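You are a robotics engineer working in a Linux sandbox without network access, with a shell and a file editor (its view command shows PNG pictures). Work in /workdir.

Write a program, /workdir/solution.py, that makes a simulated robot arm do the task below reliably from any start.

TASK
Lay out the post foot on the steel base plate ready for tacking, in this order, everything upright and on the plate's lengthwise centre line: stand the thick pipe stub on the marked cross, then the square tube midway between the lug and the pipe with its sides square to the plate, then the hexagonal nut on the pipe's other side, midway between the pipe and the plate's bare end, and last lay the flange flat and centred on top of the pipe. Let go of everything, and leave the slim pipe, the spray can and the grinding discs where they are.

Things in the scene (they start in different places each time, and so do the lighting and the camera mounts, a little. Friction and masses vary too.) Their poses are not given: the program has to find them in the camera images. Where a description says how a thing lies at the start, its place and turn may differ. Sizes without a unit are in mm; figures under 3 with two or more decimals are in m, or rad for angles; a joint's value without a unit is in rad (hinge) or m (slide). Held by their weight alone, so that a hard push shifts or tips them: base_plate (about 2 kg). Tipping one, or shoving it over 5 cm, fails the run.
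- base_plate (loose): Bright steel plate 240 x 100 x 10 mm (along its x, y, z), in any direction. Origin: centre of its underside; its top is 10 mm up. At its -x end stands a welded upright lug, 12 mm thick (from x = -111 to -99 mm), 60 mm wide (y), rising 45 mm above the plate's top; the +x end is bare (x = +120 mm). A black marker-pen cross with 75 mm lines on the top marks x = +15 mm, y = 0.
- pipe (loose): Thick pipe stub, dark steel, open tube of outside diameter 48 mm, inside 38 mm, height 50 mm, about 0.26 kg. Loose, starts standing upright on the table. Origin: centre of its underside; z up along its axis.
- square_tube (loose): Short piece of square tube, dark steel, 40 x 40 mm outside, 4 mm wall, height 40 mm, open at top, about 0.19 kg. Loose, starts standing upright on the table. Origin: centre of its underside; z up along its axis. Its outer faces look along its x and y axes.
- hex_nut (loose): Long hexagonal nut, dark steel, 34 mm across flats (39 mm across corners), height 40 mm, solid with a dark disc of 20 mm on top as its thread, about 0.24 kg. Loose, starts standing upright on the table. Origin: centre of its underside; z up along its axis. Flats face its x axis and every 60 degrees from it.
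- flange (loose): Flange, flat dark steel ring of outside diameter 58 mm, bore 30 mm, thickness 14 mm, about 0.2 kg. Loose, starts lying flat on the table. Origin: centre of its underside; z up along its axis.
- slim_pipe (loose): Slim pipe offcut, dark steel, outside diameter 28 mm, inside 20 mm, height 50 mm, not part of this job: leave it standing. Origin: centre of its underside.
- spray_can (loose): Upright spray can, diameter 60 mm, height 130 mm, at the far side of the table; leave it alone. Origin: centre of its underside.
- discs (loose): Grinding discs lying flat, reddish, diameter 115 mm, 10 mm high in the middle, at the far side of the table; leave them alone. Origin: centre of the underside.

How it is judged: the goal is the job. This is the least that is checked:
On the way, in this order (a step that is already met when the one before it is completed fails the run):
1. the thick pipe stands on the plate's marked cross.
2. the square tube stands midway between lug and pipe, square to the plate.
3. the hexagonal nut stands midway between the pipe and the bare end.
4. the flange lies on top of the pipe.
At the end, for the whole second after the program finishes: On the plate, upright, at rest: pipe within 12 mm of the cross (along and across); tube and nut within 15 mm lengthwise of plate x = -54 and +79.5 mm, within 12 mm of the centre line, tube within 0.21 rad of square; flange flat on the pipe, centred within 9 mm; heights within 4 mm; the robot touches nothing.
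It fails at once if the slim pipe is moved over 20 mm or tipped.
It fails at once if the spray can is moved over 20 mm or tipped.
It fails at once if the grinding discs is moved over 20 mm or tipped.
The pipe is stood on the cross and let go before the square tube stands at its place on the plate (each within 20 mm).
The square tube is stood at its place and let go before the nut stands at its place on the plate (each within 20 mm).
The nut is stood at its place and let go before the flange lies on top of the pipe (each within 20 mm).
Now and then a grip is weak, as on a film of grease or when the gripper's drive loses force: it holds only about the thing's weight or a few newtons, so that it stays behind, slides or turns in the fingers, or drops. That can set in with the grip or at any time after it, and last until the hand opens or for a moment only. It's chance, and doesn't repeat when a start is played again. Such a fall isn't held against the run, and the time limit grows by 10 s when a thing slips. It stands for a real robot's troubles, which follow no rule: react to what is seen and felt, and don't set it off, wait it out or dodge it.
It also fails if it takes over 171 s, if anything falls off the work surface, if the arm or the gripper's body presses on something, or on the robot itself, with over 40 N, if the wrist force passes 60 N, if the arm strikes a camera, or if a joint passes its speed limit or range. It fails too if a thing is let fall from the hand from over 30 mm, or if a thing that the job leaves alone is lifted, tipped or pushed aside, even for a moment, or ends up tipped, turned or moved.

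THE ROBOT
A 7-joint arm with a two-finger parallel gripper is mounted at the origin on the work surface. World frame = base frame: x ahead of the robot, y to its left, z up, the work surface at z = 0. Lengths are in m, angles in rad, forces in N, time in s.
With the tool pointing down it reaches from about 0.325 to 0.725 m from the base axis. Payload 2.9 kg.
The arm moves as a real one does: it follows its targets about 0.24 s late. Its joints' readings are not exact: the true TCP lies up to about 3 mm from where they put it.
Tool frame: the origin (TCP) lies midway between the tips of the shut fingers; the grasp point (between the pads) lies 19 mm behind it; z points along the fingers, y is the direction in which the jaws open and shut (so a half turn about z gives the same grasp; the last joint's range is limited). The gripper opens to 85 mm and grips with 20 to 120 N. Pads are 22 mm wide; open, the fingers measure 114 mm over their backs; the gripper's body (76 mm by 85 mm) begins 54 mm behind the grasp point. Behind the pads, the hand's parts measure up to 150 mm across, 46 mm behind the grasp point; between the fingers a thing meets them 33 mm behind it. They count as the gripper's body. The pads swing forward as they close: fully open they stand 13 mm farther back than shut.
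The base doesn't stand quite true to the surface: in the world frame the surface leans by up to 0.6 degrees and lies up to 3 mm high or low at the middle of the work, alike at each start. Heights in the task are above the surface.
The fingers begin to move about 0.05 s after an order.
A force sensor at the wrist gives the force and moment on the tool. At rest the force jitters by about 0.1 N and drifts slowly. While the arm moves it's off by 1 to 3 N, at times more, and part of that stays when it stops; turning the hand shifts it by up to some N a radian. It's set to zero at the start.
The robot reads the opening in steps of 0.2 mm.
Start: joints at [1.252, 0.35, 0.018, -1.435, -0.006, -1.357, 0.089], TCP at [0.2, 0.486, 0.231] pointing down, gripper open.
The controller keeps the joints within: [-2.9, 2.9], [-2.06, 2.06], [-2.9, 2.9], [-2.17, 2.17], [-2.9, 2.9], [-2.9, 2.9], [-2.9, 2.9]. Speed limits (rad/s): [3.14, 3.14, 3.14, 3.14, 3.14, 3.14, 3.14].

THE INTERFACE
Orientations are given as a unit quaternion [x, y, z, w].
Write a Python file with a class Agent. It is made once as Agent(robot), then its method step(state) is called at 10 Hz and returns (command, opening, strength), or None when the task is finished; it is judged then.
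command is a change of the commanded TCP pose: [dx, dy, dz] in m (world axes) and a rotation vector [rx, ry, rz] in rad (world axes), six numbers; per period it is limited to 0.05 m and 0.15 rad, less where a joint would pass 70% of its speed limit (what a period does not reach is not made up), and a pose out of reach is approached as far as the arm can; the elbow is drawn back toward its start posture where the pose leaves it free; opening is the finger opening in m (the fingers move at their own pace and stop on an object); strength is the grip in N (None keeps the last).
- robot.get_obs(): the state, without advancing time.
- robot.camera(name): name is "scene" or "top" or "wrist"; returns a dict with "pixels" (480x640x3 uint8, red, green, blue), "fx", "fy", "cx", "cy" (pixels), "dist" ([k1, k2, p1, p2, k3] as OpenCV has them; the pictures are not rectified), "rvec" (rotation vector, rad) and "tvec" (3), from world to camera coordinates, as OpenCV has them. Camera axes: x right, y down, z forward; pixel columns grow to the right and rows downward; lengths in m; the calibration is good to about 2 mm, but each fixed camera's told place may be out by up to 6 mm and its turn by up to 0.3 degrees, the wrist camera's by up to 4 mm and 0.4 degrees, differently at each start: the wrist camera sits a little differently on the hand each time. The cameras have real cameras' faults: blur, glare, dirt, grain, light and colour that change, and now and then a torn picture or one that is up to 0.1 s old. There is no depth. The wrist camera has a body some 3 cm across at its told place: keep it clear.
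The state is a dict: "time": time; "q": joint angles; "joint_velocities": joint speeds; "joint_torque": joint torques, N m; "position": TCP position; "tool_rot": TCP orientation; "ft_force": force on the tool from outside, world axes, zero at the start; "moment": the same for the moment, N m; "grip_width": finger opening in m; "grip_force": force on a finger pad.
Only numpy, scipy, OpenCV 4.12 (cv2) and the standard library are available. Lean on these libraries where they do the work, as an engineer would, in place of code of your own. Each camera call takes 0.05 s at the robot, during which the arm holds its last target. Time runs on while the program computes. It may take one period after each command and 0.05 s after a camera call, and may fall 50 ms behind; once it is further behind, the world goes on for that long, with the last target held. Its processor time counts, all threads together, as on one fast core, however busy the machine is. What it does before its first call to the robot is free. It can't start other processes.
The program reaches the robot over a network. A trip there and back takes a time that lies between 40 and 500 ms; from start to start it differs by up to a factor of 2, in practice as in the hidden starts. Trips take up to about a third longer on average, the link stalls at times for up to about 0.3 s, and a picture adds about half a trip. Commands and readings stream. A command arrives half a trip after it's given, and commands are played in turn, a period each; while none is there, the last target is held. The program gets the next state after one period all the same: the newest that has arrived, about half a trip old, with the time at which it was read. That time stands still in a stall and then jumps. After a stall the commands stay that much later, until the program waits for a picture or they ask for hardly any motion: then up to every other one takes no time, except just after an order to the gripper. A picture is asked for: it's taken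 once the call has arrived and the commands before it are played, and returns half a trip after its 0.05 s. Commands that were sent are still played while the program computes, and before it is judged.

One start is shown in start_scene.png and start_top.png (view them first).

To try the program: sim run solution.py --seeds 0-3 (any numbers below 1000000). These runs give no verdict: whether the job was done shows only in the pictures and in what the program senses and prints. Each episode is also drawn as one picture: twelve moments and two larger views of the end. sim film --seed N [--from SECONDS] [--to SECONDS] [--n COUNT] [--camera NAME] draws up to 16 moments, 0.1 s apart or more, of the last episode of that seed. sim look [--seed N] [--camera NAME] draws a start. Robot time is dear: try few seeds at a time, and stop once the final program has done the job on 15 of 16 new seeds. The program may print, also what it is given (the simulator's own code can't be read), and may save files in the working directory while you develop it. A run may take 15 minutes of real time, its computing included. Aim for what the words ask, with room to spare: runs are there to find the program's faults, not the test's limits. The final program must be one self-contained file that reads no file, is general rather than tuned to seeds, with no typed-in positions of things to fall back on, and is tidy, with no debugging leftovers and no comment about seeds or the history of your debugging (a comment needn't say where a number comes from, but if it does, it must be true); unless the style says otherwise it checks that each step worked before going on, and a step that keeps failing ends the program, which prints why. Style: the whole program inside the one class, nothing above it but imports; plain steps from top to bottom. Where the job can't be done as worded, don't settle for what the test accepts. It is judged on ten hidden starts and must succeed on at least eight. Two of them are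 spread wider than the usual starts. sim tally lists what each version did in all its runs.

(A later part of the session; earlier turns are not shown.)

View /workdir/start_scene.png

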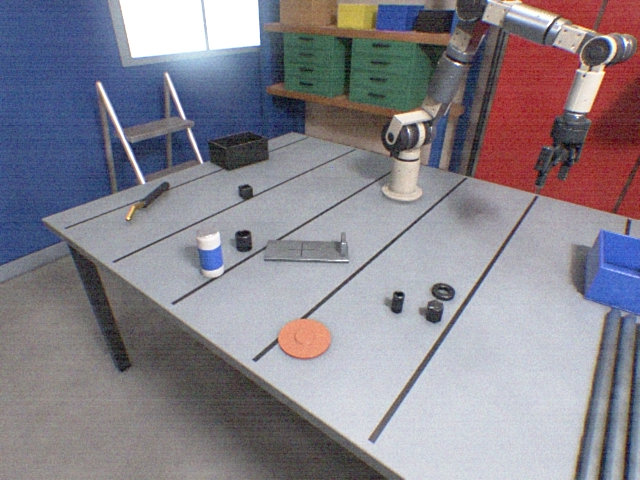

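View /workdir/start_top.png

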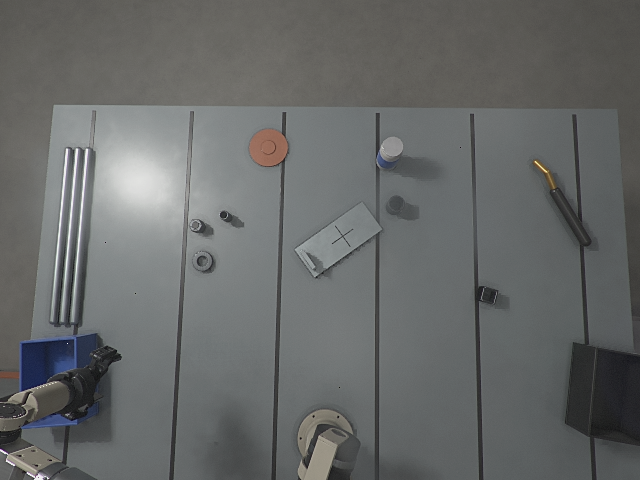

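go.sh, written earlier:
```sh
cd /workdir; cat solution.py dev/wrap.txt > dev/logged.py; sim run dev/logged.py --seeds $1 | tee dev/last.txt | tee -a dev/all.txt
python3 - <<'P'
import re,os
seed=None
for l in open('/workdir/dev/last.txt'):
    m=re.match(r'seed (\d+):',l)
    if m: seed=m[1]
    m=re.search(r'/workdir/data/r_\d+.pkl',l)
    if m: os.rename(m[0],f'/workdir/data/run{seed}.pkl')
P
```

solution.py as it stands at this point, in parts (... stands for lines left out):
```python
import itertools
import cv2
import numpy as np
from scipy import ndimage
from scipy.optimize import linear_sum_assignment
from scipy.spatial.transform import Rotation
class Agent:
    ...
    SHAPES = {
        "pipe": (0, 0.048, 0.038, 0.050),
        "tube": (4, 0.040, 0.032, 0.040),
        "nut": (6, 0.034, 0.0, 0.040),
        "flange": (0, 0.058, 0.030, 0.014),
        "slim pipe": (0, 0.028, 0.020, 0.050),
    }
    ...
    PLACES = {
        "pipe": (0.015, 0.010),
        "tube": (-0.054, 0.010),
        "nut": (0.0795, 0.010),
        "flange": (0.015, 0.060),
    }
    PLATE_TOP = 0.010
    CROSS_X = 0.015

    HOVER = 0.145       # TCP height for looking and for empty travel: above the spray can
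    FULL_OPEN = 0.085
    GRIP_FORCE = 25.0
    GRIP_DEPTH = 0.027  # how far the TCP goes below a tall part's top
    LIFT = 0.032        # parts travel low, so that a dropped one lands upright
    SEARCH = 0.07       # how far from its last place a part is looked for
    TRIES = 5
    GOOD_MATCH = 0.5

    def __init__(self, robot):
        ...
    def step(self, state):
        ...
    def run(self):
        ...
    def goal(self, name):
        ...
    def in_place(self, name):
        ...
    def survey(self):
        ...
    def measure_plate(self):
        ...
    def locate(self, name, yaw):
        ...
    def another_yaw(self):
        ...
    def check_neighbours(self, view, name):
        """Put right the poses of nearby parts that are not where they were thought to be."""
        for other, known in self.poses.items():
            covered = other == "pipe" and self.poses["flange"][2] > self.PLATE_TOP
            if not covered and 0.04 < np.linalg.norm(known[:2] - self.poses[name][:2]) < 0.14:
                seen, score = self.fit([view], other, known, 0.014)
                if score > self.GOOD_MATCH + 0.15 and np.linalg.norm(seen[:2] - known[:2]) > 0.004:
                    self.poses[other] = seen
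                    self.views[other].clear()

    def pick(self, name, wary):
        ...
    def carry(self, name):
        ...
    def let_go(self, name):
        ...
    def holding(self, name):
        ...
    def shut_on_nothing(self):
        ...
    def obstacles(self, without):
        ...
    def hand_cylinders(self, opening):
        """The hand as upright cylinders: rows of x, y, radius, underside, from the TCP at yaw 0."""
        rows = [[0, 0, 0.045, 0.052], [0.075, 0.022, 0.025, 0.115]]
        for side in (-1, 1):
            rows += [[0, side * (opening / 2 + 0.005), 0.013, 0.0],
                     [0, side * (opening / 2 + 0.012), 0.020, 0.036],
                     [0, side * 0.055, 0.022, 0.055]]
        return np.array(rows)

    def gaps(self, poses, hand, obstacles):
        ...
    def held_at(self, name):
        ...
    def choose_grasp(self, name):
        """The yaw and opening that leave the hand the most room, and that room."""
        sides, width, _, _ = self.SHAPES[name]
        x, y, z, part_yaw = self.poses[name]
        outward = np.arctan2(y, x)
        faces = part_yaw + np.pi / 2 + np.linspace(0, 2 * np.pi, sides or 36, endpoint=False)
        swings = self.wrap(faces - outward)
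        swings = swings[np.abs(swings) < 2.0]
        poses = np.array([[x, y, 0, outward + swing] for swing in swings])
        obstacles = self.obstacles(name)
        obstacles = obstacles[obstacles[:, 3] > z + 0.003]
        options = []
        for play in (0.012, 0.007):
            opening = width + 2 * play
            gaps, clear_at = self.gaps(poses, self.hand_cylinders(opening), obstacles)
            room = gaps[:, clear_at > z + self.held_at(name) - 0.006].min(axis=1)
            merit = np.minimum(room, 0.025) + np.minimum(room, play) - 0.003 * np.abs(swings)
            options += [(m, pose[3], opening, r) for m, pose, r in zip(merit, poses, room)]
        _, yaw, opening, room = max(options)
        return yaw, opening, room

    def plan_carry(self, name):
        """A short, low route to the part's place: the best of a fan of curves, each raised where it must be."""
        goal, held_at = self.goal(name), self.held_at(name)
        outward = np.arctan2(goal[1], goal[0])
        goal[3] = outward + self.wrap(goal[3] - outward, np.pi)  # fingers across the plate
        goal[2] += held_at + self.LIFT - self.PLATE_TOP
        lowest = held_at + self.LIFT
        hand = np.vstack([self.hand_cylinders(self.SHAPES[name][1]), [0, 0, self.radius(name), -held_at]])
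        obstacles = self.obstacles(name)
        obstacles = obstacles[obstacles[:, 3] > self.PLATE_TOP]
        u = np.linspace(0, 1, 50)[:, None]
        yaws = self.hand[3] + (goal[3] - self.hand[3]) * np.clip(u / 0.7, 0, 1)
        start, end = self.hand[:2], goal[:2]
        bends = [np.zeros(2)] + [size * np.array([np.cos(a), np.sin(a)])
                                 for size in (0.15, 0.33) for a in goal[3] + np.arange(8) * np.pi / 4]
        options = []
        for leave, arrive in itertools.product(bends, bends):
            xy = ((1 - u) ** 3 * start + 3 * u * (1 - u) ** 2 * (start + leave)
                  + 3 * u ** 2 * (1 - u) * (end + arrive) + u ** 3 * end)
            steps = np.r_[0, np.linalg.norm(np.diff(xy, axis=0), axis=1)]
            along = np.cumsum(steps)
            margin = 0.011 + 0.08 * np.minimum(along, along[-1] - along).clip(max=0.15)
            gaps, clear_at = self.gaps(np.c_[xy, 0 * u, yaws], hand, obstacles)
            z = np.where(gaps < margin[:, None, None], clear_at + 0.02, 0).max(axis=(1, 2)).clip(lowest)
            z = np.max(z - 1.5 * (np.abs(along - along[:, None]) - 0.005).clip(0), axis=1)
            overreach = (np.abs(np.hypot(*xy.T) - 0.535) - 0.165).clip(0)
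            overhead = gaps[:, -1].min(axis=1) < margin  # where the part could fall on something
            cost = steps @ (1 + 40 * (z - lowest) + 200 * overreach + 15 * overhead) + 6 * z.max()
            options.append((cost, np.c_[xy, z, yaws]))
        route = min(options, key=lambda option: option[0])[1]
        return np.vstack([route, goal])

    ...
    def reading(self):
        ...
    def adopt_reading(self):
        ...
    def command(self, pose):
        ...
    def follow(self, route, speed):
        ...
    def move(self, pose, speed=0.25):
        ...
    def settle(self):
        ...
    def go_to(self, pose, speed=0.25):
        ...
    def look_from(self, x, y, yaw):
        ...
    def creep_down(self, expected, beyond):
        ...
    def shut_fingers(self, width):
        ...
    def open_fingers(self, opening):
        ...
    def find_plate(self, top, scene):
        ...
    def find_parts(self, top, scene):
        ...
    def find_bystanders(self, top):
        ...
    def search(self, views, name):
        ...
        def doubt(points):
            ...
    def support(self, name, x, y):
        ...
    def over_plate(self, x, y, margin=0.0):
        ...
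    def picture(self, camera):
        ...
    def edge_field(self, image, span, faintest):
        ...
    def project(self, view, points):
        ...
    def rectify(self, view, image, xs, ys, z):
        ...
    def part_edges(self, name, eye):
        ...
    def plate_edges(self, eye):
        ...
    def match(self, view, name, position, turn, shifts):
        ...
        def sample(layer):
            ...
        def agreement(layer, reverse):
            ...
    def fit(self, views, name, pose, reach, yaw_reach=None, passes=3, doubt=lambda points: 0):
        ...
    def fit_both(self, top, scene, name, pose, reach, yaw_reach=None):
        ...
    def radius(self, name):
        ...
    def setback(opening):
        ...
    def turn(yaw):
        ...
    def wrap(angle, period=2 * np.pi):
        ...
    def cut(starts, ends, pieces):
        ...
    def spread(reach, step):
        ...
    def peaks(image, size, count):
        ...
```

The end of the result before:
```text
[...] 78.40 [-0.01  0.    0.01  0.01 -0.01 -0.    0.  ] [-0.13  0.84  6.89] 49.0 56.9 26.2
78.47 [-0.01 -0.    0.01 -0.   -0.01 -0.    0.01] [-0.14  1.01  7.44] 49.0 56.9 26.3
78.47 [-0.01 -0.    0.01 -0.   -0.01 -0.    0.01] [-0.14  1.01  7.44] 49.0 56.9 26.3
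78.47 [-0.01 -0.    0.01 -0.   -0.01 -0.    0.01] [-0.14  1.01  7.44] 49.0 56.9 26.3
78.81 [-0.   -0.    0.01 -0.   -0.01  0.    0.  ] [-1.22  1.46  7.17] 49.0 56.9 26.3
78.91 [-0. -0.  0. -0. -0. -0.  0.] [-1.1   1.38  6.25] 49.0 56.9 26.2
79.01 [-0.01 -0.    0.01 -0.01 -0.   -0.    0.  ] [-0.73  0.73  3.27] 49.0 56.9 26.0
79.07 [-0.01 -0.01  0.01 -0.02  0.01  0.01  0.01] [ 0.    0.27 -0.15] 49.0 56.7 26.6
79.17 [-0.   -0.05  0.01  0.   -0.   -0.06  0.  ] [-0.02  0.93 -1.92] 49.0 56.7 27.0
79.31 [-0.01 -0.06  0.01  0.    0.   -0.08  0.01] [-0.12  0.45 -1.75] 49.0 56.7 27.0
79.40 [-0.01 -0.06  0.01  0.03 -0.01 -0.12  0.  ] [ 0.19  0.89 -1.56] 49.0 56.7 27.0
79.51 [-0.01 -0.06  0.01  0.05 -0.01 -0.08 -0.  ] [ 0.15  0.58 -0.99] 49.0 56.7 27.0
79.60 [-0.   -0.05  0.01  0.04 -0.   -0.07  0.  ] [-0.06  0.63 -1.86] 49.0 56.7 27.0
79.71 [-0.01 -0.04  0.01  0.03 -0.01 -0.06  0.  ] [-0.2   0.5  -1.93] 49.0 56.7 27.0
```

```bash
cd /workdir; python3 - <<'E'
import pickle,numpy as np
np.set_printoptions(precision=2,suppress=True,linewidth=220,legacy='1.25')
log,p,notes=pickle.load(open(f'/workdir/data/run203.pkl','rb'))
for n in notes:
    if n[2][0] in('locate','  neighbour','offset'):print(round(n[0],1),n[2])
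v=np.array([l['joint_velocities'] for l in log]);q=np.array([l['q'] for l in log]);t=np.array([l['time'] for l in log])
dt=np.diff(t);ok=(dt>.05)&(dt<.15)
e=np.abs(np.diff(q,axis=0)-(v[1:]+v[:-1])/2*dt[:,None])*ok[:,None]
for i in np.argsort(-e.max(1))[:6]: print('dq',round(t[i],2),e[i]*100,v[i],v[i+1],log[i]['grip_width'],log[i]['hand'])
for l in log:
    if 98.9<l['time']<101.2: print('%.2f'%l['time'],l['position'][2]*1000//.1/10,l['joint_velocities'],l['ft_force'],'%.1f %.1f %.1f'%(l['opening']*1000,l['grip_width']*1000,l['grip_force']))
log,p,notes=pickle.load(open(f'/workdir/data/run327.pkl','rb'))
for n in notes:
    if n[2][0] in('bystanders','grasp'):print(round(n[0],1),n[2])
print(np.abs([l['ft_force'] for l in log if 42<l['time']<52]).max(0))
E
sim film --seed 327 --from 42 --to 53 --n 8 --camera wrist
```

View /workdir/pics/film_80_327.png

```text
10.7 ('offset', array([-0.,  0.,  0.]), array([ 0.  , -0.01,  0.  , -0.01]))
14.4 ('locate', 'pipe', array([0.47, 0.43, 0.  , 0.  ]), array([-1. ,  2.5,  0. ]), 0.691796105634625, array([ 25.28, 511.92, -10.  ]), 0.12329632679489677)
14.4 ('  neighbour', 'nut', array([-4.5,  3.5,  0. ]), 0.7123157995402848)
36.0 ('locate', 'pipe', array([ 0.45, -0.08,  0.01,  0.  ]), array([ 2.,  1., 10.]), 0.7024784681636375, array([ 2.,  1., -0.]), 0.12329632679489677)
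38.6 ('locate', 'tube', array([ 0.56, -0.33,  0.  ,  0.44]), array([ 2.5, -1.5,  0. ]), 0.7989673269409555, array([ 108.3 , -318.55,  -10.  ]), 0.5632963267948972)
57.0 ('locate', 'tube', array([ 0.45, -0.01,  0.01, -0.12]), array([ 0.,  2., 10.]), 0.6987178022473888, array([ 0.,  2., -0.]), 0.0032963267948966646)
57.0 ('  neighbour', 'pipe', array([-1.5,  5. ,  0. ]), 0.6329267273473465)
61.3 ('locate', 'nut', array([ 0.57,  0.42,  0.  , -0.24]), array([ 4.5, -1.5,  0. ]), 0.6014452636627747, array([128.22, 571.43, -10.  ]), -0.11670367320510344)
61.3 ('  neighbour', 'flange', array([ 2.5, 15.5,  0. ]), 0.5879914221180483)
83.5 ('locate', 'nut', array([ 0.44, -0.15,  0.01, -0.08]), array([ 3., -1., 10.]), 0.779142547442559, array([ 3., -1., -0.]), 0.0432963267948967)
83.5 ('  neighbour', 'pipe', array([ 0.5, -2. ,  0. ]), 0.7819549493054825)
83.5 ('  neighbour', 'tube', array([ 2., -7.,  0.]), 0.6825248952590377)
87.8 ('locate', 'flange', array([0.55, 0.33, 0.  , 0.  ]), array([ 1. , 21.5,  0. ]), 0.7662483130774695, array([105.28, 413.92, -60.  ]), 0.12329632679489677)
90.4 ('locate', 'flange', array([0.55, 0.33, 0.  , 0.  ]), array([0.5, 0. , 0. ]), 0.8039263207137256, array([105.78, 413.92, -60.  ]), 0.12329632679489677)
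105.4 ('locate', 'flange', array([0.55, 0.33, 0.  , 0.  ]), array([-2.,  1.,  0.]), 0.8845911083412513, array([103.78, 414.92, -60.  ]), 0.12329632679489677)
107.5 ('locate', 'flange', array([0.55, 0.33, 0.  , 0.  ]), array([ 0.5, -0.5,  0. ]), 0.8786481389753855, array([104.28, 414.42, -60.  ]), 0.12329632679489677)
130.0 ('locate', 'flange', array([ 0.45, -0.08,  0.06,  0.  ]), array([ 2. , -0.5, 60. ]), 0.8125115635719268, array([ 2. , -0.5, -0. ]), 0.12329632679489677)
130.0 ('  neighbour', 'tube', array([0.5, 2.5, 0. ]), 0.6560058011086156)
130.0 ('  neighbour', 'nut', array([-1. ,  2.5,  0. ]), 1.2312403356298756)
dq 3.98 [0.53 0.04 0.83 0.   0.3  0.04 0.01] [-0.27  0.07 -0.1   0.    0.03 -0.04 -0.31] [-0.16  0.14 -0.06  0.07  0.04  0.09 -0.38] 0.085002 [ 0.43 -0.05  0.15  0.94]
dq 3.88 [0.46 0.04 0.72 0.   0.07 0.13 0.24] [-0.51  0.11 -0.13 -0.    0.06  0.06 -0.44] [-0.27  0.07 -0.1   0.    0.03 -0.04 -0.31] 0.085002 [ 0.42 -0.03  0.15  0.95]
dq 115.28 [0.02 0.04 0.02 0.08 0.06 0.14 0.68] [-0.01  0.    0.    0.   -0.   -0.01 -0.  ] [ 0.   -0.02  0.01  0.   -0.   -0.11  0.02] 0.055799999999999995 [0.55 0.33 0.03 0.52]
dq 80.82 [0.05 0.1  0.08 0.14 0.03 0.62 0.07] [ 0. -0. -0. -0. -0.  0.  0.] [-0.   -0.01 -0.    0.   -0.   -0.    0.  ] 0.034038 [ 0.44 -0.15  0.02 -1.69]
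dq 99.47 [0.02 0.01 0.01 0.04 0.05 0.01 0.56] [ 0. -0. -0.  0.  0.  0. -0.] [ 0.    0.   -0.    0.   -0.   -0.   -0.02] 0.056172 [0.55 0.33 0.   0.52]
dq 4.68 [0.42 0.04 0.17 0.05 0.23 0.09 0.04] [-0.55  0.22  0.04  0.21  0.07  0.01 -0.39] [-0.42  0.17  0.04  0.15 -0.01  0.02 -0.27] 0.085002 [ 0.44 -0.08  0.14  0.93]
98.99 -1.6 [ 0.    0.01 -0.   -0.   -0.   -0.   -0.  ] [0.03 0.5  0.44] 54.5 60.4 0.0
99.08 -1.5 [-0.    0.01  0.   -0.01  0.01  0.   -0.01] [0.2  0.3  1.15] 49.0 59.0 0.2
99.18 -1.5 [ 0.   -0.   -0.01  0.01  0.   -0.    0.  ] [0.31 0.18 2.25] 49.0 57.5 2.2
99.30 -1.2 [-0.01 -0.   -0.    0.    0.   -0.    0.  ] [0.45 0.03 2.36] 49.0 56.4 21.8
99.39 -1.1 [-0.    0.   -0.01  0.    0.01  0.   -0.  ] [ 0.88 -0.08  3.14] 49.0 56.2 26.4
99.47 -1.1 [ 0. -0. -0.  0.  0.  0. -0.] [0.61 0.12 3.46] 49.0 56.2 26.4
99.57 -1.3 [ 0.    0.   -0.    0.   -0.   -0.   -0.02] [0.35 0.3  1.46] 49.0 55.8 28.4
99.67 -1.4 [ 0.    0.   -0.   -0.    0.    0.   -0.01] [0.26 0.35 0.47] 49.0 56.4 5.3
99.80 -1.3 [-0.   -0.   -0.01 -0.    0.01 -0.   -0.01] [0.43 0.52 0.42] 49.0 56.4 5.1
99.88 -1.3 [-0. -0. -0. -0.  0. -0. -0.] [0.4  0.61 0.61] 49.0 56.4 5.1
99.97 -1.1 [ 0.   -0.    0.    0.02  0.01 -0.06  0.  ] [0.48 0.44 0.1 ] 49.0 56.4 5.0
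100.08 0.4 [ 0.   -0.04  0.    0.02  0.   -0.08  0.  ] [-0.47  0.7  -0.78] 49.0 56.4 4.6
100.20 7.2 [-0.   -0.08  0.    0.03  0.01 -0.09 -0.01] [-0.47  0.9   0.19] 49.0 56.4 2.8
100.27 11.5 [-0.   -0.08 -0.01  0.03 -0.   -0.09 -0.01] [-0.35  1.61  0.51] 49.0 49.5 0.0
100.39 18.4 [ 0.01 -0.06 -0.    0.03 -0.01 -0.08 -0.01] [-0.24  0.81 -0.39] 49.0 48.9 0.0
100.49 22.8 [-0.   -0.05 -0.    0.02  0.   -0.07 -0.01] [-0.29  0.81  0.18] 49.0 48.9 0.0
100.55 24.8 [ 0.   -0.04 -0.    0.02  0.01 -0.06 -0.  ] [0.75 0.48 1.07] 49.0 48.9 0.0
100.66 27.6 [-0.   -0.02 -0.    0.01  0.   -0.04 -0.  ] [0.26 0.64 0.85] 49.0 48.9 0.0
100.75 29.0 [-0.   -0.01 -0.    0.01  0.   -0.02  0.  ] [0.22 1.12 0.32] 49.0 48.9 0.0
100.75 29.0 [-0.   -0.01 -0.    0.01  0.   -0.02  0.  ] [0.22 1.12 0.32] 49.0 48.9 0.0
100.98 30.1 [ 0. -0. -0.  0. -0. -0.  0.] [0.04 0.64 0.53] 49.0 48.9 0.0
101.10 30.2 [-0.  0.  0.  0.  0. -0. -0.] [-0.1   0.64  0.42] 49.0 48.9 0.0
101.18 30.3 [ 0. -0.  0. -0.  0.  0.  0.] [-0.01  0.66  0.45] 49.0 48.9 0.0
0.0 ('bystanders', array([ 0.77, -0.21]), array([0.78, 0.22]))
11.0 ('grasp', 'pipe', 0.02091413602333958, 0.07200000000000001, 0.0826457480118555)
14.9 ('grasp', 'pipe', 0.01877438481812277, 0.07200000000000001, 0.08296421424053452)
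33.1 ('grasp', 'tube', -1.3378192689465624, 0.064, -0.01639360845783317)
38.6 ('grasp', 'tube', -1.3404559846087842, 0.064, -0.019537600621475734)
65.5 ('grasp', 'nut', 0.23960572923272316, 0.058, 0.11660272157654869)
69.4 ('grasp', 'nut', 0.2797366906695764, 0.058, 0.11727279623463568)
87.8 ('grasp', 'flange', -0.08475931009368942, 0.082, 0.23514157109339556)
90.8 ('grasp', 'flange', 0.08137896497218122, 0.082, 0.23426535092421324)
[2.01 1.31 2.28]
picture: /workdir/pics/part_3_327.png
```

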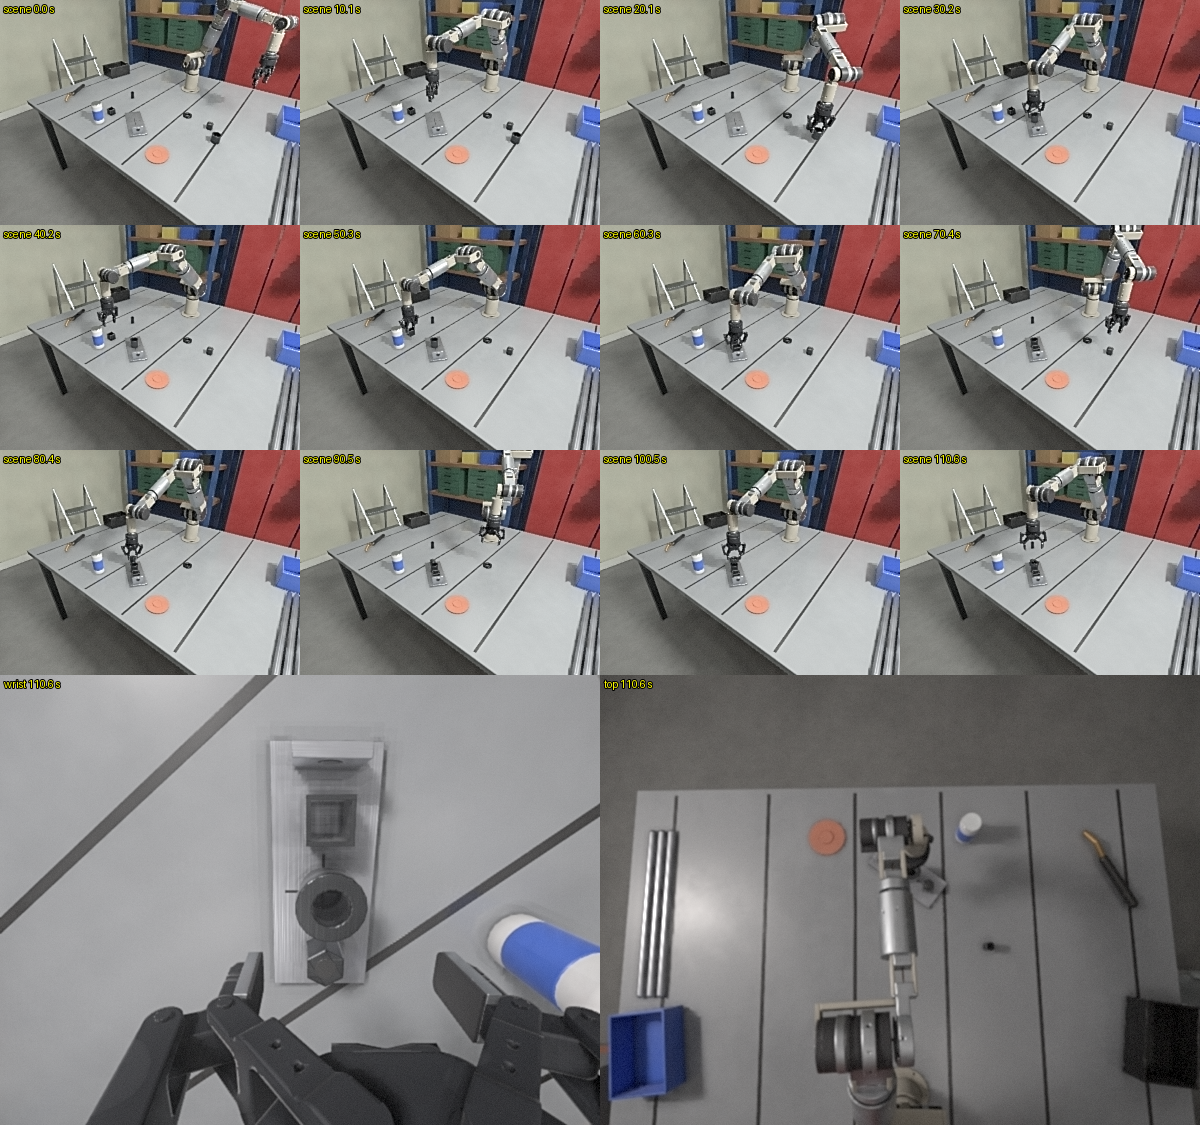

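```bash
cd /workdir; python3 - <<'E'
import pickle,numpy as np,re
np.set_printoptions(precision=2,suppress=True,linewidth=220,legacy='1.25')
pk={}
for l in open('dev/all.txt'):
    m=re.match(r'seed (\d+): ran',l)
    if m:s=m[1]
    m=re.search(r"'joint_speed': ([\d.]+)",l)
    if m:pk[s]=m[1]
for s in pk:
    try:log,p,notes=pickle.load(open(f'data/run{s}.pkl','rb'))
    except Exception:continue
    v=np.array([l['joint_velocities'] for l in log]);q=np.array([l['q'] for l in log]);t=np.array([l['time'] for l in log]);w=np.array([l['grip_width'] for l in log])*1000;g=np.array([l['grip_force'] for l in log])
    o=[]
    for i in range(2,len(t)-2):
        if g[i]>15 and g[i-1]>15 and (abs(w[i+1]-w[i])>.35 or g[i+1]>29.5) and g[i+1]>15:o.append(f'{t[i]:.0f}:{w[i]:.1f}>{w[i+1]:.1f} F{g[i+1]:.0f}')
    print(s,pk[s],o)
log,p,notes=pickle.load(open(f'data/run203.pkl','rb'))
for l in log:
    if 114.3<l['time']<116.2: print('%.2f'%l['time'],l['position'][2]*1000//.1/10,l['q'][4:]*100,l['joint_velocities'][4:],l['ft_force'],l['moment']*10,'%.1f %.1f'%(l['grip_width']*1000,l['grip_force']))
E
```

```text
1 0.28 []
2 0.27 []
3 0.28 []
4 0.34 []
5 0.41 []
6 0.66 ['86:56.7>55.6 F35', '86:55.6>55.6 F35', '87:55.6>55.8 F30', '97:55.8>55.8 F30', '97:55.8>55.8 F31']
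7 0.34 ['17:47.4>46.5 F28', '68:33.5>33.5 F31', '68:33.5>33.5 F31', '68:33.5>33.5 F31', '68:33.5>33.5 F31', '69:33.5>33.5 F31', '69:33.5>33.5 F31', '69:33.5>33.5 F31', '69:33.5>33.5 F31', '69:33.5>33.5 F31', '70:33.5>33.5 F31', '70:33.5>33.5 F31', '70:33.5>33.5 F31', '70:33.5>33.5 F31', '70:33.5>33.5 F31', '70:33.5>33.5 F31', '70:33.5>33.5 F31', '70:33.5>33.5 F31', '70:33.5>33.5 F31', '70:33.5>33.5 F31', '71:33.5>33.5 F31', '71:33.5>33.5 F31', '71:33.5>33.5 F31', '71:33.5>33.5 F31', '71:33.5>33.5 F31', '71:33.5>33.5 F31', '71:33.5>33.5 F31', '71:33.5>33.5 F31', '71:33.5>33.5 F31', '71:33.5>33.5 F31', '72:33.5>33.5 F31', '72:33.5>33.5 F31', '72:33.5>33.5 F31', '72:33.5>33.5 F31', '72:33.5>33.5 F31', '72:33.5>33.5 F31', '72:33.5>33.5 F31', '72:33.5>33.5 F31', '72:33.5>33.5 F31', '72:33.5>33.5 F31', '73:33.5>33.5 F31', '73:33.5>33.5 F31', '73:33.5>33.5 F31', '73:33.5>33.5 F31', '73:33.5>33.5 F31', '73:33.5>33.5 F31', '73:33.5>33.5 F31', '73:33.5>33.5 F31', '73:33.5>33.5 F31', '73:33.5>33.5 F31', '74:33.5>33.5 F31', '74:33.5>33.5 F31', '74:33.5>33.5 F31', '74:33.5>33.5 F31', '74:33.5>33.5 F31', '75:33.5>33.5 F31', '75:33.5>33.5 F31', '75:33.5>33.5 F31', '75:33.5>33.5 F31', '75:33.5>33.5 F31', '75:33.5>33.5 F31', '75:33.5>33.5 F31', '75:33.5>33.5 F31', '75:33.5>33.5 F31', '75:33.5>33.5 F31', '76:33.5>33.5 F31', '76:33.5>33.5 F31', '76:33.5>33.5 F31', '76:33.5>33.5 F31', '76:33.5>33.5 F31', '76:33.5>33.5 F31', '76:33.5>33.5 F31', '76:33.5>33.5 F31', '76:33.5>33.5 F31', '76:33.5>33.5 F31', '77:33.5>33.5 F31', '77:33.5>33.5 F31', '77:33.5>33.5 F31', '77:33.5>33.5 F31', '77:33.5>33.5 F31', '77:33.5>33.5 F31', '77:33.5>33.5 F31', '77:33.5>33.5 F31', '77:33.5>33.5 F31', '77:33.5>33.5 F31', '78:33.5>33.5 F31', '78:33.5>33.5 F31', '78:33.5>33.5 F31', '78:33.5>33.5 F31', '78:33.5>33.5 F31', '78:33.5>33.5 F31', '78:33.5>33.5 F31', '78:33.5>33.5 F31', '78:33.5>33.5 F31', '78:33.5>33.5 F31', '79:33.5>33.5 F31', '79:33.5>33.5 F31', '79:33.5>33.5 F31', '79:33.5>33.5 F31', '79:33.5>33.5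 F31', '79:33.5>33.5 F31', '79:33.5>33.5 F31', '79:33.5>33.5 F31', '79:33.5>33.5 F31', '79:33.5>33.5 F31', '80:33.5>33.5 F31', '80:33.5>33.5 F31', '80:33.5>33.5 F31', '80:33.5>33.5 F31', '80:33.5>33.5 F31', '80:33.5>33.5 F31', '80:33.5>33.5 F31', '80:33.5>33.5 F32', '80:33.5>33.5 F32', '80:33.5>33.5 F33', '81:33.5>33.5 F33', '81:33.5>33.5 F33']
8 0.38 []
9 0.32 []
10 0.31 []
11 0.28 ['86:33.7>33.3 F34', '86:33.3>33.3 F34', '86:33.3>33.3 F34', '86:33.3>33.3 F34', '86:33.3>33.3 F34', '86:33.3>33.3 F34', '87:33.3>33.3 F34', '87:33.3>33.3 F34', '87:33.3>33.3 F34', '87:33.3>33.3 F34', '87:33.3>33.3 F34', '87:33.3>33.3 F34', '87:33.3>33.3 F34', '87:33.3>33.3 F34', '87:33.3>33.3 F34']
12 0.33 ['102:33.9>33.5 F31', '102:33.5>33.5 F32', '102:33.5>33.5 F32', '102:33.5>33.5 F32', '102:33.5>33.5 F32', '103:33.5>33.5 F32', '103:33.5>33.5 F32', '103:33.5>33.5 F31', '103:33.5>33.5 F31', '103:33.5>33.5 F31', '103:33.5>33.5 F31', '103:33.5>33.5 F31', '103:33.5>33.5 F31', '103:33.5>33.5 F31', '103:33.5>33.5 F31', '104:33.5>33.5 F31', '104:33.5>33.5 F31', '104:33.5>33.5 F31', '104:33.5>33.5 F31', '104:33.5>33.5 F31', '104:33.5>33.5 F31', '104:33.5>33.5 F31', '104:33.5>33.5 F31', '104:33.5>33.5 F31', '104:33.5>33.5 F31', '105:33.5>33.5 F31', '105:33.5>33.5 F31', '105:33.5>33.5 F31', '105:33.5>33.5 F31', '105:33.5>33.5 F31', '105:33.5>33.5 F31', '105:33.5>33.5 F31', '105:33.5>33.5 F31', '105:33.5>33.5 F31', '105:33.5>33.5 F31', '106:33.5>33.5 F31', '106:33.5>33.5 F31', '106:33.5>33.5 F31', '106:33.5>33.5 F31', '106:33.5>33.5 F31', '106:33.5>33.5 F31', '106:33.5>33.5 F31', '106:33.5>33.5 F31', '106:33.5>33.5 F32', '106:33.5>33.5 F32', '107:33.5>33.5 F32', '107:33.5>33.5 F32', '107:33.5>33.5 F31', '107:33.5>33.5 F31', '107:33.5>33.5 F31', '107:33.5>33.5 F31', '107:33.5>33.5 F31', '107:33.5>33.5 F31', '107:33.5>33.5 F31', '107:33.5>33.5 F31', '108:33.5>33.5 F31', '108:33.5>33.5 F31', '108:33.5>33.5 F31', '108:33.5>33.5 F31', '108:33.5>33.5 F31', '108:33.5>33.5 F31', '108:33.5>33.5 F31', '108:33.5>33.5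 F31', '108:33.5>33.5 F31', '108:33.5>33.5 F31', '109:33.5>33.5 F31', '109:33.5>33.5 F31', '109:33.5>33.5 F31', '109:33.5>33.5 F31', '109:33.5>33.5 F31', '109:33.5>33.5 F31', '109:33.5>33.5 F31', '109:33.5>33.5 F31', '109:33.5>33.5 F31', '109:33.5>33.5 F31', '110:33.5>33.5 F31', '110:33.5>33.5 F31', '110:33.5>33.5 F31', '110:33.5>33.5 F31', '110:33.5>33.5 F31', '110:33.5>33.5 F31', '110:33.5>33.5 F31', '110:33.5>33.5 F31', '110:33.5>33.5 F31', '110:33.5>33.5 F31', '111:33.5>33.5 F31', '111:33.5>33.5 F31', '111:33.5>33.5 F31', '111:33.5>33.5 F31', '111:33.5>33.5 F31', '111:33.5>33.5 F31', '111:33.5>33.5 F31', '111:33.5>33.5 F31', '111:33.5>33.5 F31', '111:33.5>33.5 F31', '112:33.5>33.5 F31', '112:33.5>33.5 F31', '112:33.5>33.5 F31', '112:33.5>33.5 F31', '112:33.5>33.5 F31', '112:33.5>33.5 F31', '112:33.5>33.5 F31', '112:33.5>33.5 F31', '112:33.5>33.5 F32', '112:33.5>33.5 F32', '113:33.5>33.5 F32', '113:33.5>33.5 F33', '113:33.5>33.5 F33', '113:33.5>33.5 F34', '122:55.8>55.8 F30', '122:55.8>55.8 F30', '122:55.8>55.8 F30', '122:55.8>55.8 F30', '123:55.8>55.8 F30']
14 0.39 ['41:39.6>39.4 F31', '41:39.4>39.4 F31', '41:39.4>39.4 F30', '116:33.7>33.3 F31', '116:33.3>33.3 F31', '117:33.3>33.3 F31', '117:33.3>33.3 F31', '117:33.3>33.3 F31', '117:33.3>33.3 F31', '117:33.3>33.3 F31', '117:33.3>33.3 F31', '117:33.3>33.3 F31', '117:33.3>33.3 F31', '117:33.3>33.3 F31', '117:33.3>33.3 F31', '118:33.3>33.3 F31', '118:33.3>33.3 F31', '118:33.3>33.3 F31', '118:33.3>33.3 F31', '118:33.3>33.3 F31', '118:33.3>33.3 F31', '118:33.3>33.3 F31', '118:33.3>33.3 F31', '118:33.3>33.3 F31', '118:33.3>33.3 F31', '119:33.3>33.3 F31', '119:33.3>33.3 F31', '119:33.3>33.3 F31', '119:33.3>33.3 F31', '119:33.3>33.3 F31', '119:33.3>33.3 F31', '119:33.3>33.3 F31', '119:33.3>33.3 F31', '119:33.3>33.3 F31', '119:33.3>33.3 F31', '120:33.3>33.3 F31', '120:33.3>33.3 F31', '120:33.3>33.3 F31', '120:33.3>33.3 F31', '120:33.3>33.3 F31', '120:33.3>33.3 F31', '120:33.3>33.3 F31', '120:33.3>33.3 F31', '120:33.3>33.3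 F31', '120:33.3>33.3 F31', '120:33.3>33.3 F31', '121:33.3>33.3 F31', '121:33.3>33.3 F31', '121:33.3>33.3 F31', '121:33.3>33.3 F31', '121:33.3>33.3 F31', '121:33.3>33.3 F31', '121:33.3>33.3 F31', '121:33.3>33.3 F31', '121:33.3>33.3 F31', '122:33.3>33.3 F31', '122:33.3>33.3 F31', '122:33.3>33.3 F31', '122:33.3>33.3 F31', '122:33.3>33.3 F31', '122:33.3>33.3 F31', '122:33.3>33.3 F31', '122:33.3>33.3 F31', '122:33.3>33.3 F31', '122:33.3>33.3 F31', '123:33.3>33.3 F31', '123:33.3>33.3 F31', '123:33.3>33.3 F31', '123:33.3>33.3 F31', '123:33.3>33.3 F32', '123:33.3>33.3 F32', '123:33.3>33.3 F32', '123:33.3>33.3 F33', '123:33.3>33.3 F33', '123:33.3>33.3 F33', '133:56.0>55.8 F31', '133:55.8>55.8 F31', '134:55.8>55.8 F31', '134:55.8>55.8 F32', '134:55.8>55.8 F31', '134:55.8>55.8 F31', '134:55.8>55.8 F31', '134:55.8>55.8 F31', '134:55.8>55.8 F31', '134:55.8>55.8 F31', '134:55.8>55.8 F31', '134:55.8>55.8 F31', '135:55.8>55.8 F31', '135:55.8>55.8 F31', '135:55.8>55.8 F31', '135:55.8>55.8 F31', '135:55.8>55.8 F31', '135:55.8>55.8 F31', '135:55.8>55.8 F31', '135:55.8>55.8 F31', '135:55.8>55.8 F31', '135:55.8>55.8 F31', '136:55.8>55.8 F31', '136:55.8>55.8 F31', '136:55.8>55.8 F31', '136:55.8>55.8 F31', '136:55.8>55.8 F31', '136:55.8>55.8 F31', '136:55.8>55.8 F31', '136:55.8>55.8 F31', '136:55.8>55.8 F31']
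101 0.34 []
103 0.37 []
203 0.73 ['99:56.2>55.8 F28', '127:55.8>55.8 F30']
307 0.27 ['97:56.5>57.1 F16']
327 0.29 []
329 0.27 []
114.38 -1.8 [  -6.07 -101.7    12.24] [ 0.01 -0.   -0.04] [ 1.28 -1.43  1.19] [-2.68 -1.57 -0.05] 58.4 0.3
114.49 -1.9 [  -6.03 -101.71   12.25] [ 0.02 -0.01  0.01] [0.18 0.7  1.41] [0.22 0.29 0.03] 56.5 1.3
114.58 -1.7 [  -6.06 -101.78   12.29] [ 0.02 -0.06 -0.01] [-0.46  1.   10.63] [1.03 0.95 0.04] 55.8 25.3
114.69 -1.6 [  -6.06 -101.75   12.32] [-0.01  0.    0.  ] [0.22 0.72 4.01] [-0.52 -0.83  0.06] 55.8 28.6
114.79 -1.6 [  -6.07 -101.75   12.32] [-0.  0.  0.] [0.08 0.37 5.09] [-1.12 -0.74  0.08] 55.8 28.6
114.88 -1.6 [  -6.07 -101.77   12.31] [-0. -0. -0.] [-0.07  0.43  5.48] [-1.43 -0.61  0.09] 55.8 28.7
114.98 -1.6 [  -6.07 -101.77   12.31] [-0.  0. -0.] [0.11 0.31 5.43] [-1.9  -1.01  0.  ] 55.8 28.7
115.07 -1.6 [  -6.07 -101.77   12.31] [ 0. -0.  0.] [0.09 0.29 5.55] [-2.06 -1.02 -0.  ] 55.8 28.7
115.17 -1.6 [  -6.08 -101.78   12.31] [-0. -0.  0.] [0.19 0.28 5.63] [-2.11 -1.17  0.03] 55.8 28.7
115.28 -1.6 [  -6.08 -101.79   12.31] [-0.   -0.01 -0.  ] [0.4  0.36 5.46] [-1.91 -1.88  0.02] 55.8 28.7
115.40 -1.3 [  -6.03 -102.31   11.76] [-0.   -0.11  0.02] [ 0.05  0.49 -2.72] [-0.32  0.1  -0.06] 55.8 28.0
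115.47 1.0 [  -6.03 -102.96   11.91] [ 0.   -0.08  0.02] [ 0.07  0.68 -1.92] [-0.21 -0.16 -0.08] 55.8 28.0
115.58 6.6 [  -6.02 -104.01   12.05] [ 0.01 -0.11  0.01] [-0.34  0.83 -1.87] [-0.15  0.27 -0.05] 55.8 28.0
115.66 11.6 [  -6.03 -104.69   12.11] [-0.   -0.08  0.01] [ 0.26  0.9  -1.02] [-0.41 -0.41 -0.01] 55.8 28.0
115.75 17.3 [  -6.03 -105.46   12.16] [-0.   -0.08  0.  ] [-0.05  1.13 -1.76] [-0.19 -0.17 -0.05] 55.8 28.0
115.89 23.7 [  -6.03 -106.49   12.21] [ 0.   -0.06 -0.  ] [-0.03  0.53 -2.11] [-0.17 -0.04 -0.08] 55.8 28.0
115.99 26.7 [  -6.03 -107.01   12.23] [-0.   -0.04  0.  ] [-0.5   1.18 -1.82] [-0.23 -0.14 -0.03] 55.8 28.0
116.05 28.0 [  -6.03 -107.22   12.24] [-0.   -0.03  0.  ] [-0.12  1.02 -1.77] [-0.31 -0.09 -0.07] 55.8 28.0
116.17 29.4 [  -6.03 -107.49   12.26] [ 0.   -0.01  0.  ] [ 0.06  0.96 -1.96] [-0.28 -0.04 -0.02] 55.8 28.0
```

```bash
cd /workdir; python3 - <<'E'
s=open('dev/src.py').read()
def rep(a,b):
    global s
    assert s.count(a)==1,(a,s.count(a)); s=s.replace(a,b)
rep("GRIP_FORCE = 25.0\n","GRIP_FORCE = 20.0   # ample for these parts; a harder grip jolts the wrist when a part settles in it\n".replace("; a harder grip jolts the wrist when a part settles in it",", and gentle on the wrist when one shifts in the fingers"))
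rep("[0.075, 0.022, 0.025, 0.115]","[0.075, 0.022, 0.025, 0.125]")
rep("np.abs(swings) < 2.0","np.abs(swings) < 2.4")
rep('''            z = np.where(gaps < margin[:, None, None], clear_at + 0.02, 0).max(axis=(1, 2)).clip(lowest)
''','''            leaving = (gaps[0] - 0.002).clip(0) + 0.3 * along[:, None, None]  # no more room asked than it starts with
            near = gaps < np.minimum(margin[:, None, None], leaving)
            z = np.where(near, clear_at + 0.02, 0).max(axis=(1, 2)).clip(lowest)
''')
rep('''                if score > self.GOOD_MATCH + 0.15 and np.linalg.norm(seen[:2] - known[:2]) > 0.004:
''','''                # A placed part was measured from above, which beats this slanting view.
                slack = 0.009 if other in self.PLACES and self.in_place(other) else 0.004
                if score > self.GOOD_MATCH + 0.15 and np.linalg.norm(seen[:2] - known[:2]) > slack:
''')
open('dev/src.py','w').write(s)
open('solution.py','w').write(''.join(l for l in s.splitlines(True) if 'self.note(' not in l))
E
awk 'length>120' solution.py; bash dev/go.sh 327,206 | grep -vE "offset|survey|layout"; python3 - <<'E'
import pickle,numpy as np
for s in (327,206):
    log,p,notes=pickle.load(open(f'/workdir/data/run{s}.pkl','rb'))
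    for n in notes:
        if n[2][0] in('route','grasp'):print('  ',round(n[0],1),n[2][1:2] if n[2][0]=='route' else n[2][1:])
E
```

```text
seed 327: ran (102.77 s, 2.19 s of it while the program computed)
  peaks (forces smoothed over 0.04 s; joint_speed as a share of its limit): {'wrist_N': 8.14, 'joint_speed': 0.29}
  printed:
    5.8 adopt [ 0.0063 -0.0014  0.0023 -0.0032]
    14.9 locate pipe [0.5109 0.4133 0.     0.    ] [-1.5  1.5  0. ] 0.7035 [-140.0589  448.0465  -10.    ] 0.6658
    18.7 grip pipe 0.0469 21.03 [ 0.1382  0.135  -1.4387] 0.0831
    31.1 touch -0.0016 0.0469
    33.7 locate pipe [ 0.6534 -0.0338  0.01    0.    ] [ 2.5  1.  10. ] 0.7886 [2.5 1.  0. ] 0.6658
    36.4 locate tube [ 0.6779 -0.2182  0.     -0.08  ] [3.5 0.  0. ] 0.8264 [ -15.6792 -237.7169  -10.    ] 0.5858
    41.0 grip tube 0.0396 22.0914 [ 0.6044 -0.1256  3.0244] 0.0108
    54.6 touch -0.0001 0.0396
    57.5 locate tube [ 0.694  0.019  0.01  -0.68 ] [ 0.5 -0.5 10. ] 0.8522 [ 0.5 -0.5  0. ] -0.0142
    61.2 locate nut [0.4234 0.3453 0.     0.44  ] [-1.  -0.5  0. ] 1.0092 [-187.7181  430.7709  -10.    ] -0.465
    65.2 grip nut 0.0337 21.1407 [ 0.1014 -0.0491  1.2224] 0.1171
    76.8 touch -0.0031 0.0337
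    79.5 locate nut [ 0.6131 -0.084   0.01    0.4   ] [ 2.   1.5 10. ] 1.0137 [2.  1.5 0. ] -0.505
    82.5 locate flange [0.3884 0.1843 0.     0.    ] [0.  4.5 0. ] 0.9447 [-265.0589  218.0465  -60.    ] 0.6658
    87.3 grip flange 0.056 22.0917 [ 0.2517  0.5913 -1.4437] 0.2341
    98.5 touch -0.0031 0.056
    101.2 locate flange [ 0.6544 -0.0333  0.06    0.    ] [ 1.   0.5 60. ] 0.6944 [1.  0.5 0. ] 0.6658
    The pipe is seen 2.7 mm from its place.
    The tube is seen 0.7 mm from its place.
    The nut is seen 2.5 mm from its place.
    The flange is seen 1.1 mm from its place.
    Done: the post foot is laid out.
    /workdir/data/r_803121397.pkl
seed 206: ran (130.14 s, 2.96 s of it while the program computed)
  peaks (forces smoothed over 0.04 s; joint_speed as a share of its limit): {'wrist_N': 10.84, 'joint_speed': 0.37}
  printed:
    13.7 locate pipe [0.5785 0.3771 0.     0.    ] [-3.5  4.   0. ] 0.7221 [ 59.6332 284.3266 -10.    ] -0.4525
    17.4 grip pipe 0.0478 19.5799 [ 0.5737 -0.0691  2.5874] 0.095
    29.3 touch -0.0006 0.0467
    32.2 locate pipe [0.5209 0.0912 0.01   0.    ] [ 2.  -1.5 10. ] 0.6828 [ 2.  -1.5 -0. ] -0.4525
    35.3 locate tube [ 0.5865 -0.2299  0.     -0.52  ] [ 2.5 -3.   0. ] 0.742 [  97.801 -384.729  -10.   ] 0.5983
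    39.6 grip tube 0.0398 16.0515 [ 0.7033 -0.0876  0.4363] 0.0878
    50.5 touch 0.002 0.0398
    53.3 locate tube [ 0.4892  0.1568  0.01   -1.16  ] [ 0.5  2.  10. ] 0.6131 [ 0.5  2.  -0. ] -0.0417
    57.6 locate nut [0.5805 0.2166 0.     0.2   ] [-1.5  1.5  0. ] 0.851 [ 33.4328 181.8351 -10.    ] -0.2525
    61.9 grip nut 0.0344 20.8006 [ 0.1252  0.2875 -0.0449] 0.0357
    The nut stayed behind.
    67.5 locate nut [0.583  0.2126 0.     0.28  ] [ 2.5 -4.   0. ] 0.7318 [ 35.9328 177.8351 -10.    ] -0.1725
    70.2 locate nut [0.583  0.2126 0.     0.28  ] [0. 0. 0.] 0.7808 [ 35.9328 177.8351 -10.    ] -0.1725
    81.8 grip nut 0.0344 21.1012 [0.5784 0.4846 3.9528] 0.0342
    94.4 touch -0.0002 0.0344
    97.3 locate nut [0.5486 0.0342 0.01   0.36  ] [ 1.5 -0.5 10. ] 0.7142 [ 1.5 -0.5 -0. ] -0.0925
    101.2 locate flange [0.4065 0.3136 0.     0.    ] [-3.5 14.5  0. ] 0.8522 [-114.3668  222.3266  -60.    ] -0.4525
    103.6 locate flange [0.4065 0.3126 0.     0.    ] [ 0. -1.  0.] 0.8565 [-114.3668  221.3266  -60.    ] -0.4525
    112.3 grip flange 0.0578 18.2763 [-0.4611  0.0069  3.5932] 0.0436
    126.0 touch -0.0004 0.0577
    128.6 locate flange [0.5214 0.0922 0.06   0.    ] [ 0.5  1.  60. ] 0.8939 [ 0.5  1.  -0. ] -0.4525
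    The pipe is seen 2.5 mm from its place.
    The tube is seen 2.1 mm from its place.
    The nut is seen 1.6 mm from its place.
    The flange is seen 1.1 mm from its place.
    Done: the post foot is laid out.
    /workdir/data/r_886099911.pkl
seed 206 drawn, picture: /workdir/pics/film_82_206.png
seed 327 drawn, picture: /workdir/pics/film_82_327.png
2 run
   10.9 ('pipe', np.float64(0.02116656932334493), 0.07200000000000001, np.float64(0.08264574801185552))
   14.9 ('pipe', np.float64(0.01795719290169906), 0.07200000000000001, np.float64(0.08312959791784455))
   20.1 ([[511.0, 413.0, 55.0], [518.0, 346.0, 55.0], [526.0, 276.0, 55.0], [536.0, 204.0, 55.0], [552.0, 134.0, 55.0], [575.0, 69.0, 55.0], [607.0, 11.0, 55.0], [651.0, -35.0, 55.0]],)
   33.7 ('tube', np.float64(0.23297708662901329), 0.064, np.float64(0.014316706646016135))
   36.4 ('tube', np.float64(0.23146384709370693), 0.064, np.float64(0.010822328767537241))
   42.6 ([[678.0, -218.0, 45.0], [601.0, -276.0, 45.0], [546.0, -249.0, 45.0], [517.0, -169.0, 45.0], [514.0, -70.0, 45.0], [541.0, 16.0, 45.0], [600.0, 57.0, 45.0], [694.0, 19.0, 45.0]],)
   57.5 ('nut', np.float64(0.23991019543352188), 0.058, np.float64(0.11660272157654869))
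   61.2 ('nut', np.float64(0.27946349764624756), 0.058, np.float64(0.11707435718122361))
   66.7 ([[423.0, 345.0, 45.0], [428.0, 326.0, 45.0], [440.0, 276.0, 45.0], [460.0, 205.0, 45.0], [488.0, 123.0, 45.0], [522.0, 40.0, 45.0], [564.0, -32.0, 45.0], [611.0, -86.0, 45.0]],)
   79.5 ('flange', np.float64(-0.08444429635274275), 0.082, np.float64(0.23514157109339556))
   82.5 ('flange', np.float64(0.08058841654284882), 0.082, np.float64(0.23409048803339383))
   88.8 ([[388.0, 184.0, 30.0], [485.0, 108.0, 30.0], [554.0, 52.0, 30.0], [602.0, 13.0, 80.0], [631.0, -12.0, 80.0], [646.0, -26.0, 80.0], [652.0, -32.0, 80.0], [653.0, -34.0, 80.0]],)
   10.2 ('pipe', np.float64(-0.046394058171193464), 0.07200000000000001, np.float64(0.0915666079829734))
   13.7 ('pipe', np.float64(-0.0540057485626928), 0.07200000000000001, np.float64(0.09500029313575546))
   18.9 ([[579.0, 377.0, 55.0], [627.0, 343.0, 55.0], [654.0, 291.0, 55.0], [659.0, 229.0, 55.0], [647.0, 169.0, 55.0], [618.0, 119.0, 55.0], [574.0, 90.0, 55.0], [519.0, 93.0, 55.0]],)
   32.2 ('tube', np.float64(-0.18938551676107984), 0.064, np.float64(0.08872352116383594))
   35.3 ('tube', np.float64(-0.1463841591840201), 0.064, np.float64(0.08777245263985883))
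   41.2 ([[587.0, -230.0, 45.0], [529.0, -119.0, 45.0], [480.0, -35.0, 45.0], [445.0, 25.0, 45.0], [425.0, 69.0, 45.0], [424.0, 102.0, 45.0], [444.0, 128.0, 45.0], [489.0, 155.0, 45.0]],)
   53.3 ('nut', np.float64(0.24966082102664977), 0.058, np.float64(0.040505769068946554))
   57.6 ('nut', np.float64(0.3665509508751068), 0.058, np.float64(0.03573517972693169))
   67.5 ('nut', np.float64(0.45399815477392735), 0.058, np.float64(0.03423936919851894))
   70.2 ('nut', np.float64(0.45399815477392735), 0.058, np.float64(0.03423936919851894))
   83.3 ([[583.0, 213.0, 45.0], [588.0, 206.0, 45.0], [600.0, 189.0, 45.0], [611.0, 163.0, 45.0], [618.0, 132.0, 45.0], [613.0, 99.0, 45.0], [592.0, 65.0, 45.0], [547.0, 35.0, 45.0]],)
   97.3 ('flange', np.float64(0.06797632060139591), 0.082, np.float64(0.029814184108874535))
   103.6 ('flange', np.float64(0.04268202889353745), 0.082, np.float64(0.0435618802036464))
   113.9 ([[407.0, 313.0, 30.0], [379.0, 202.0, 30.0], [382.0, 132.0, 30.0], [406.0, 95.0, 33.0], [442.0, 80.0, 79.0], [479.0, 81.0, 80.0], [509.0, 87.0, 80.0], [521.0, 91.0, 80.0]],)
```

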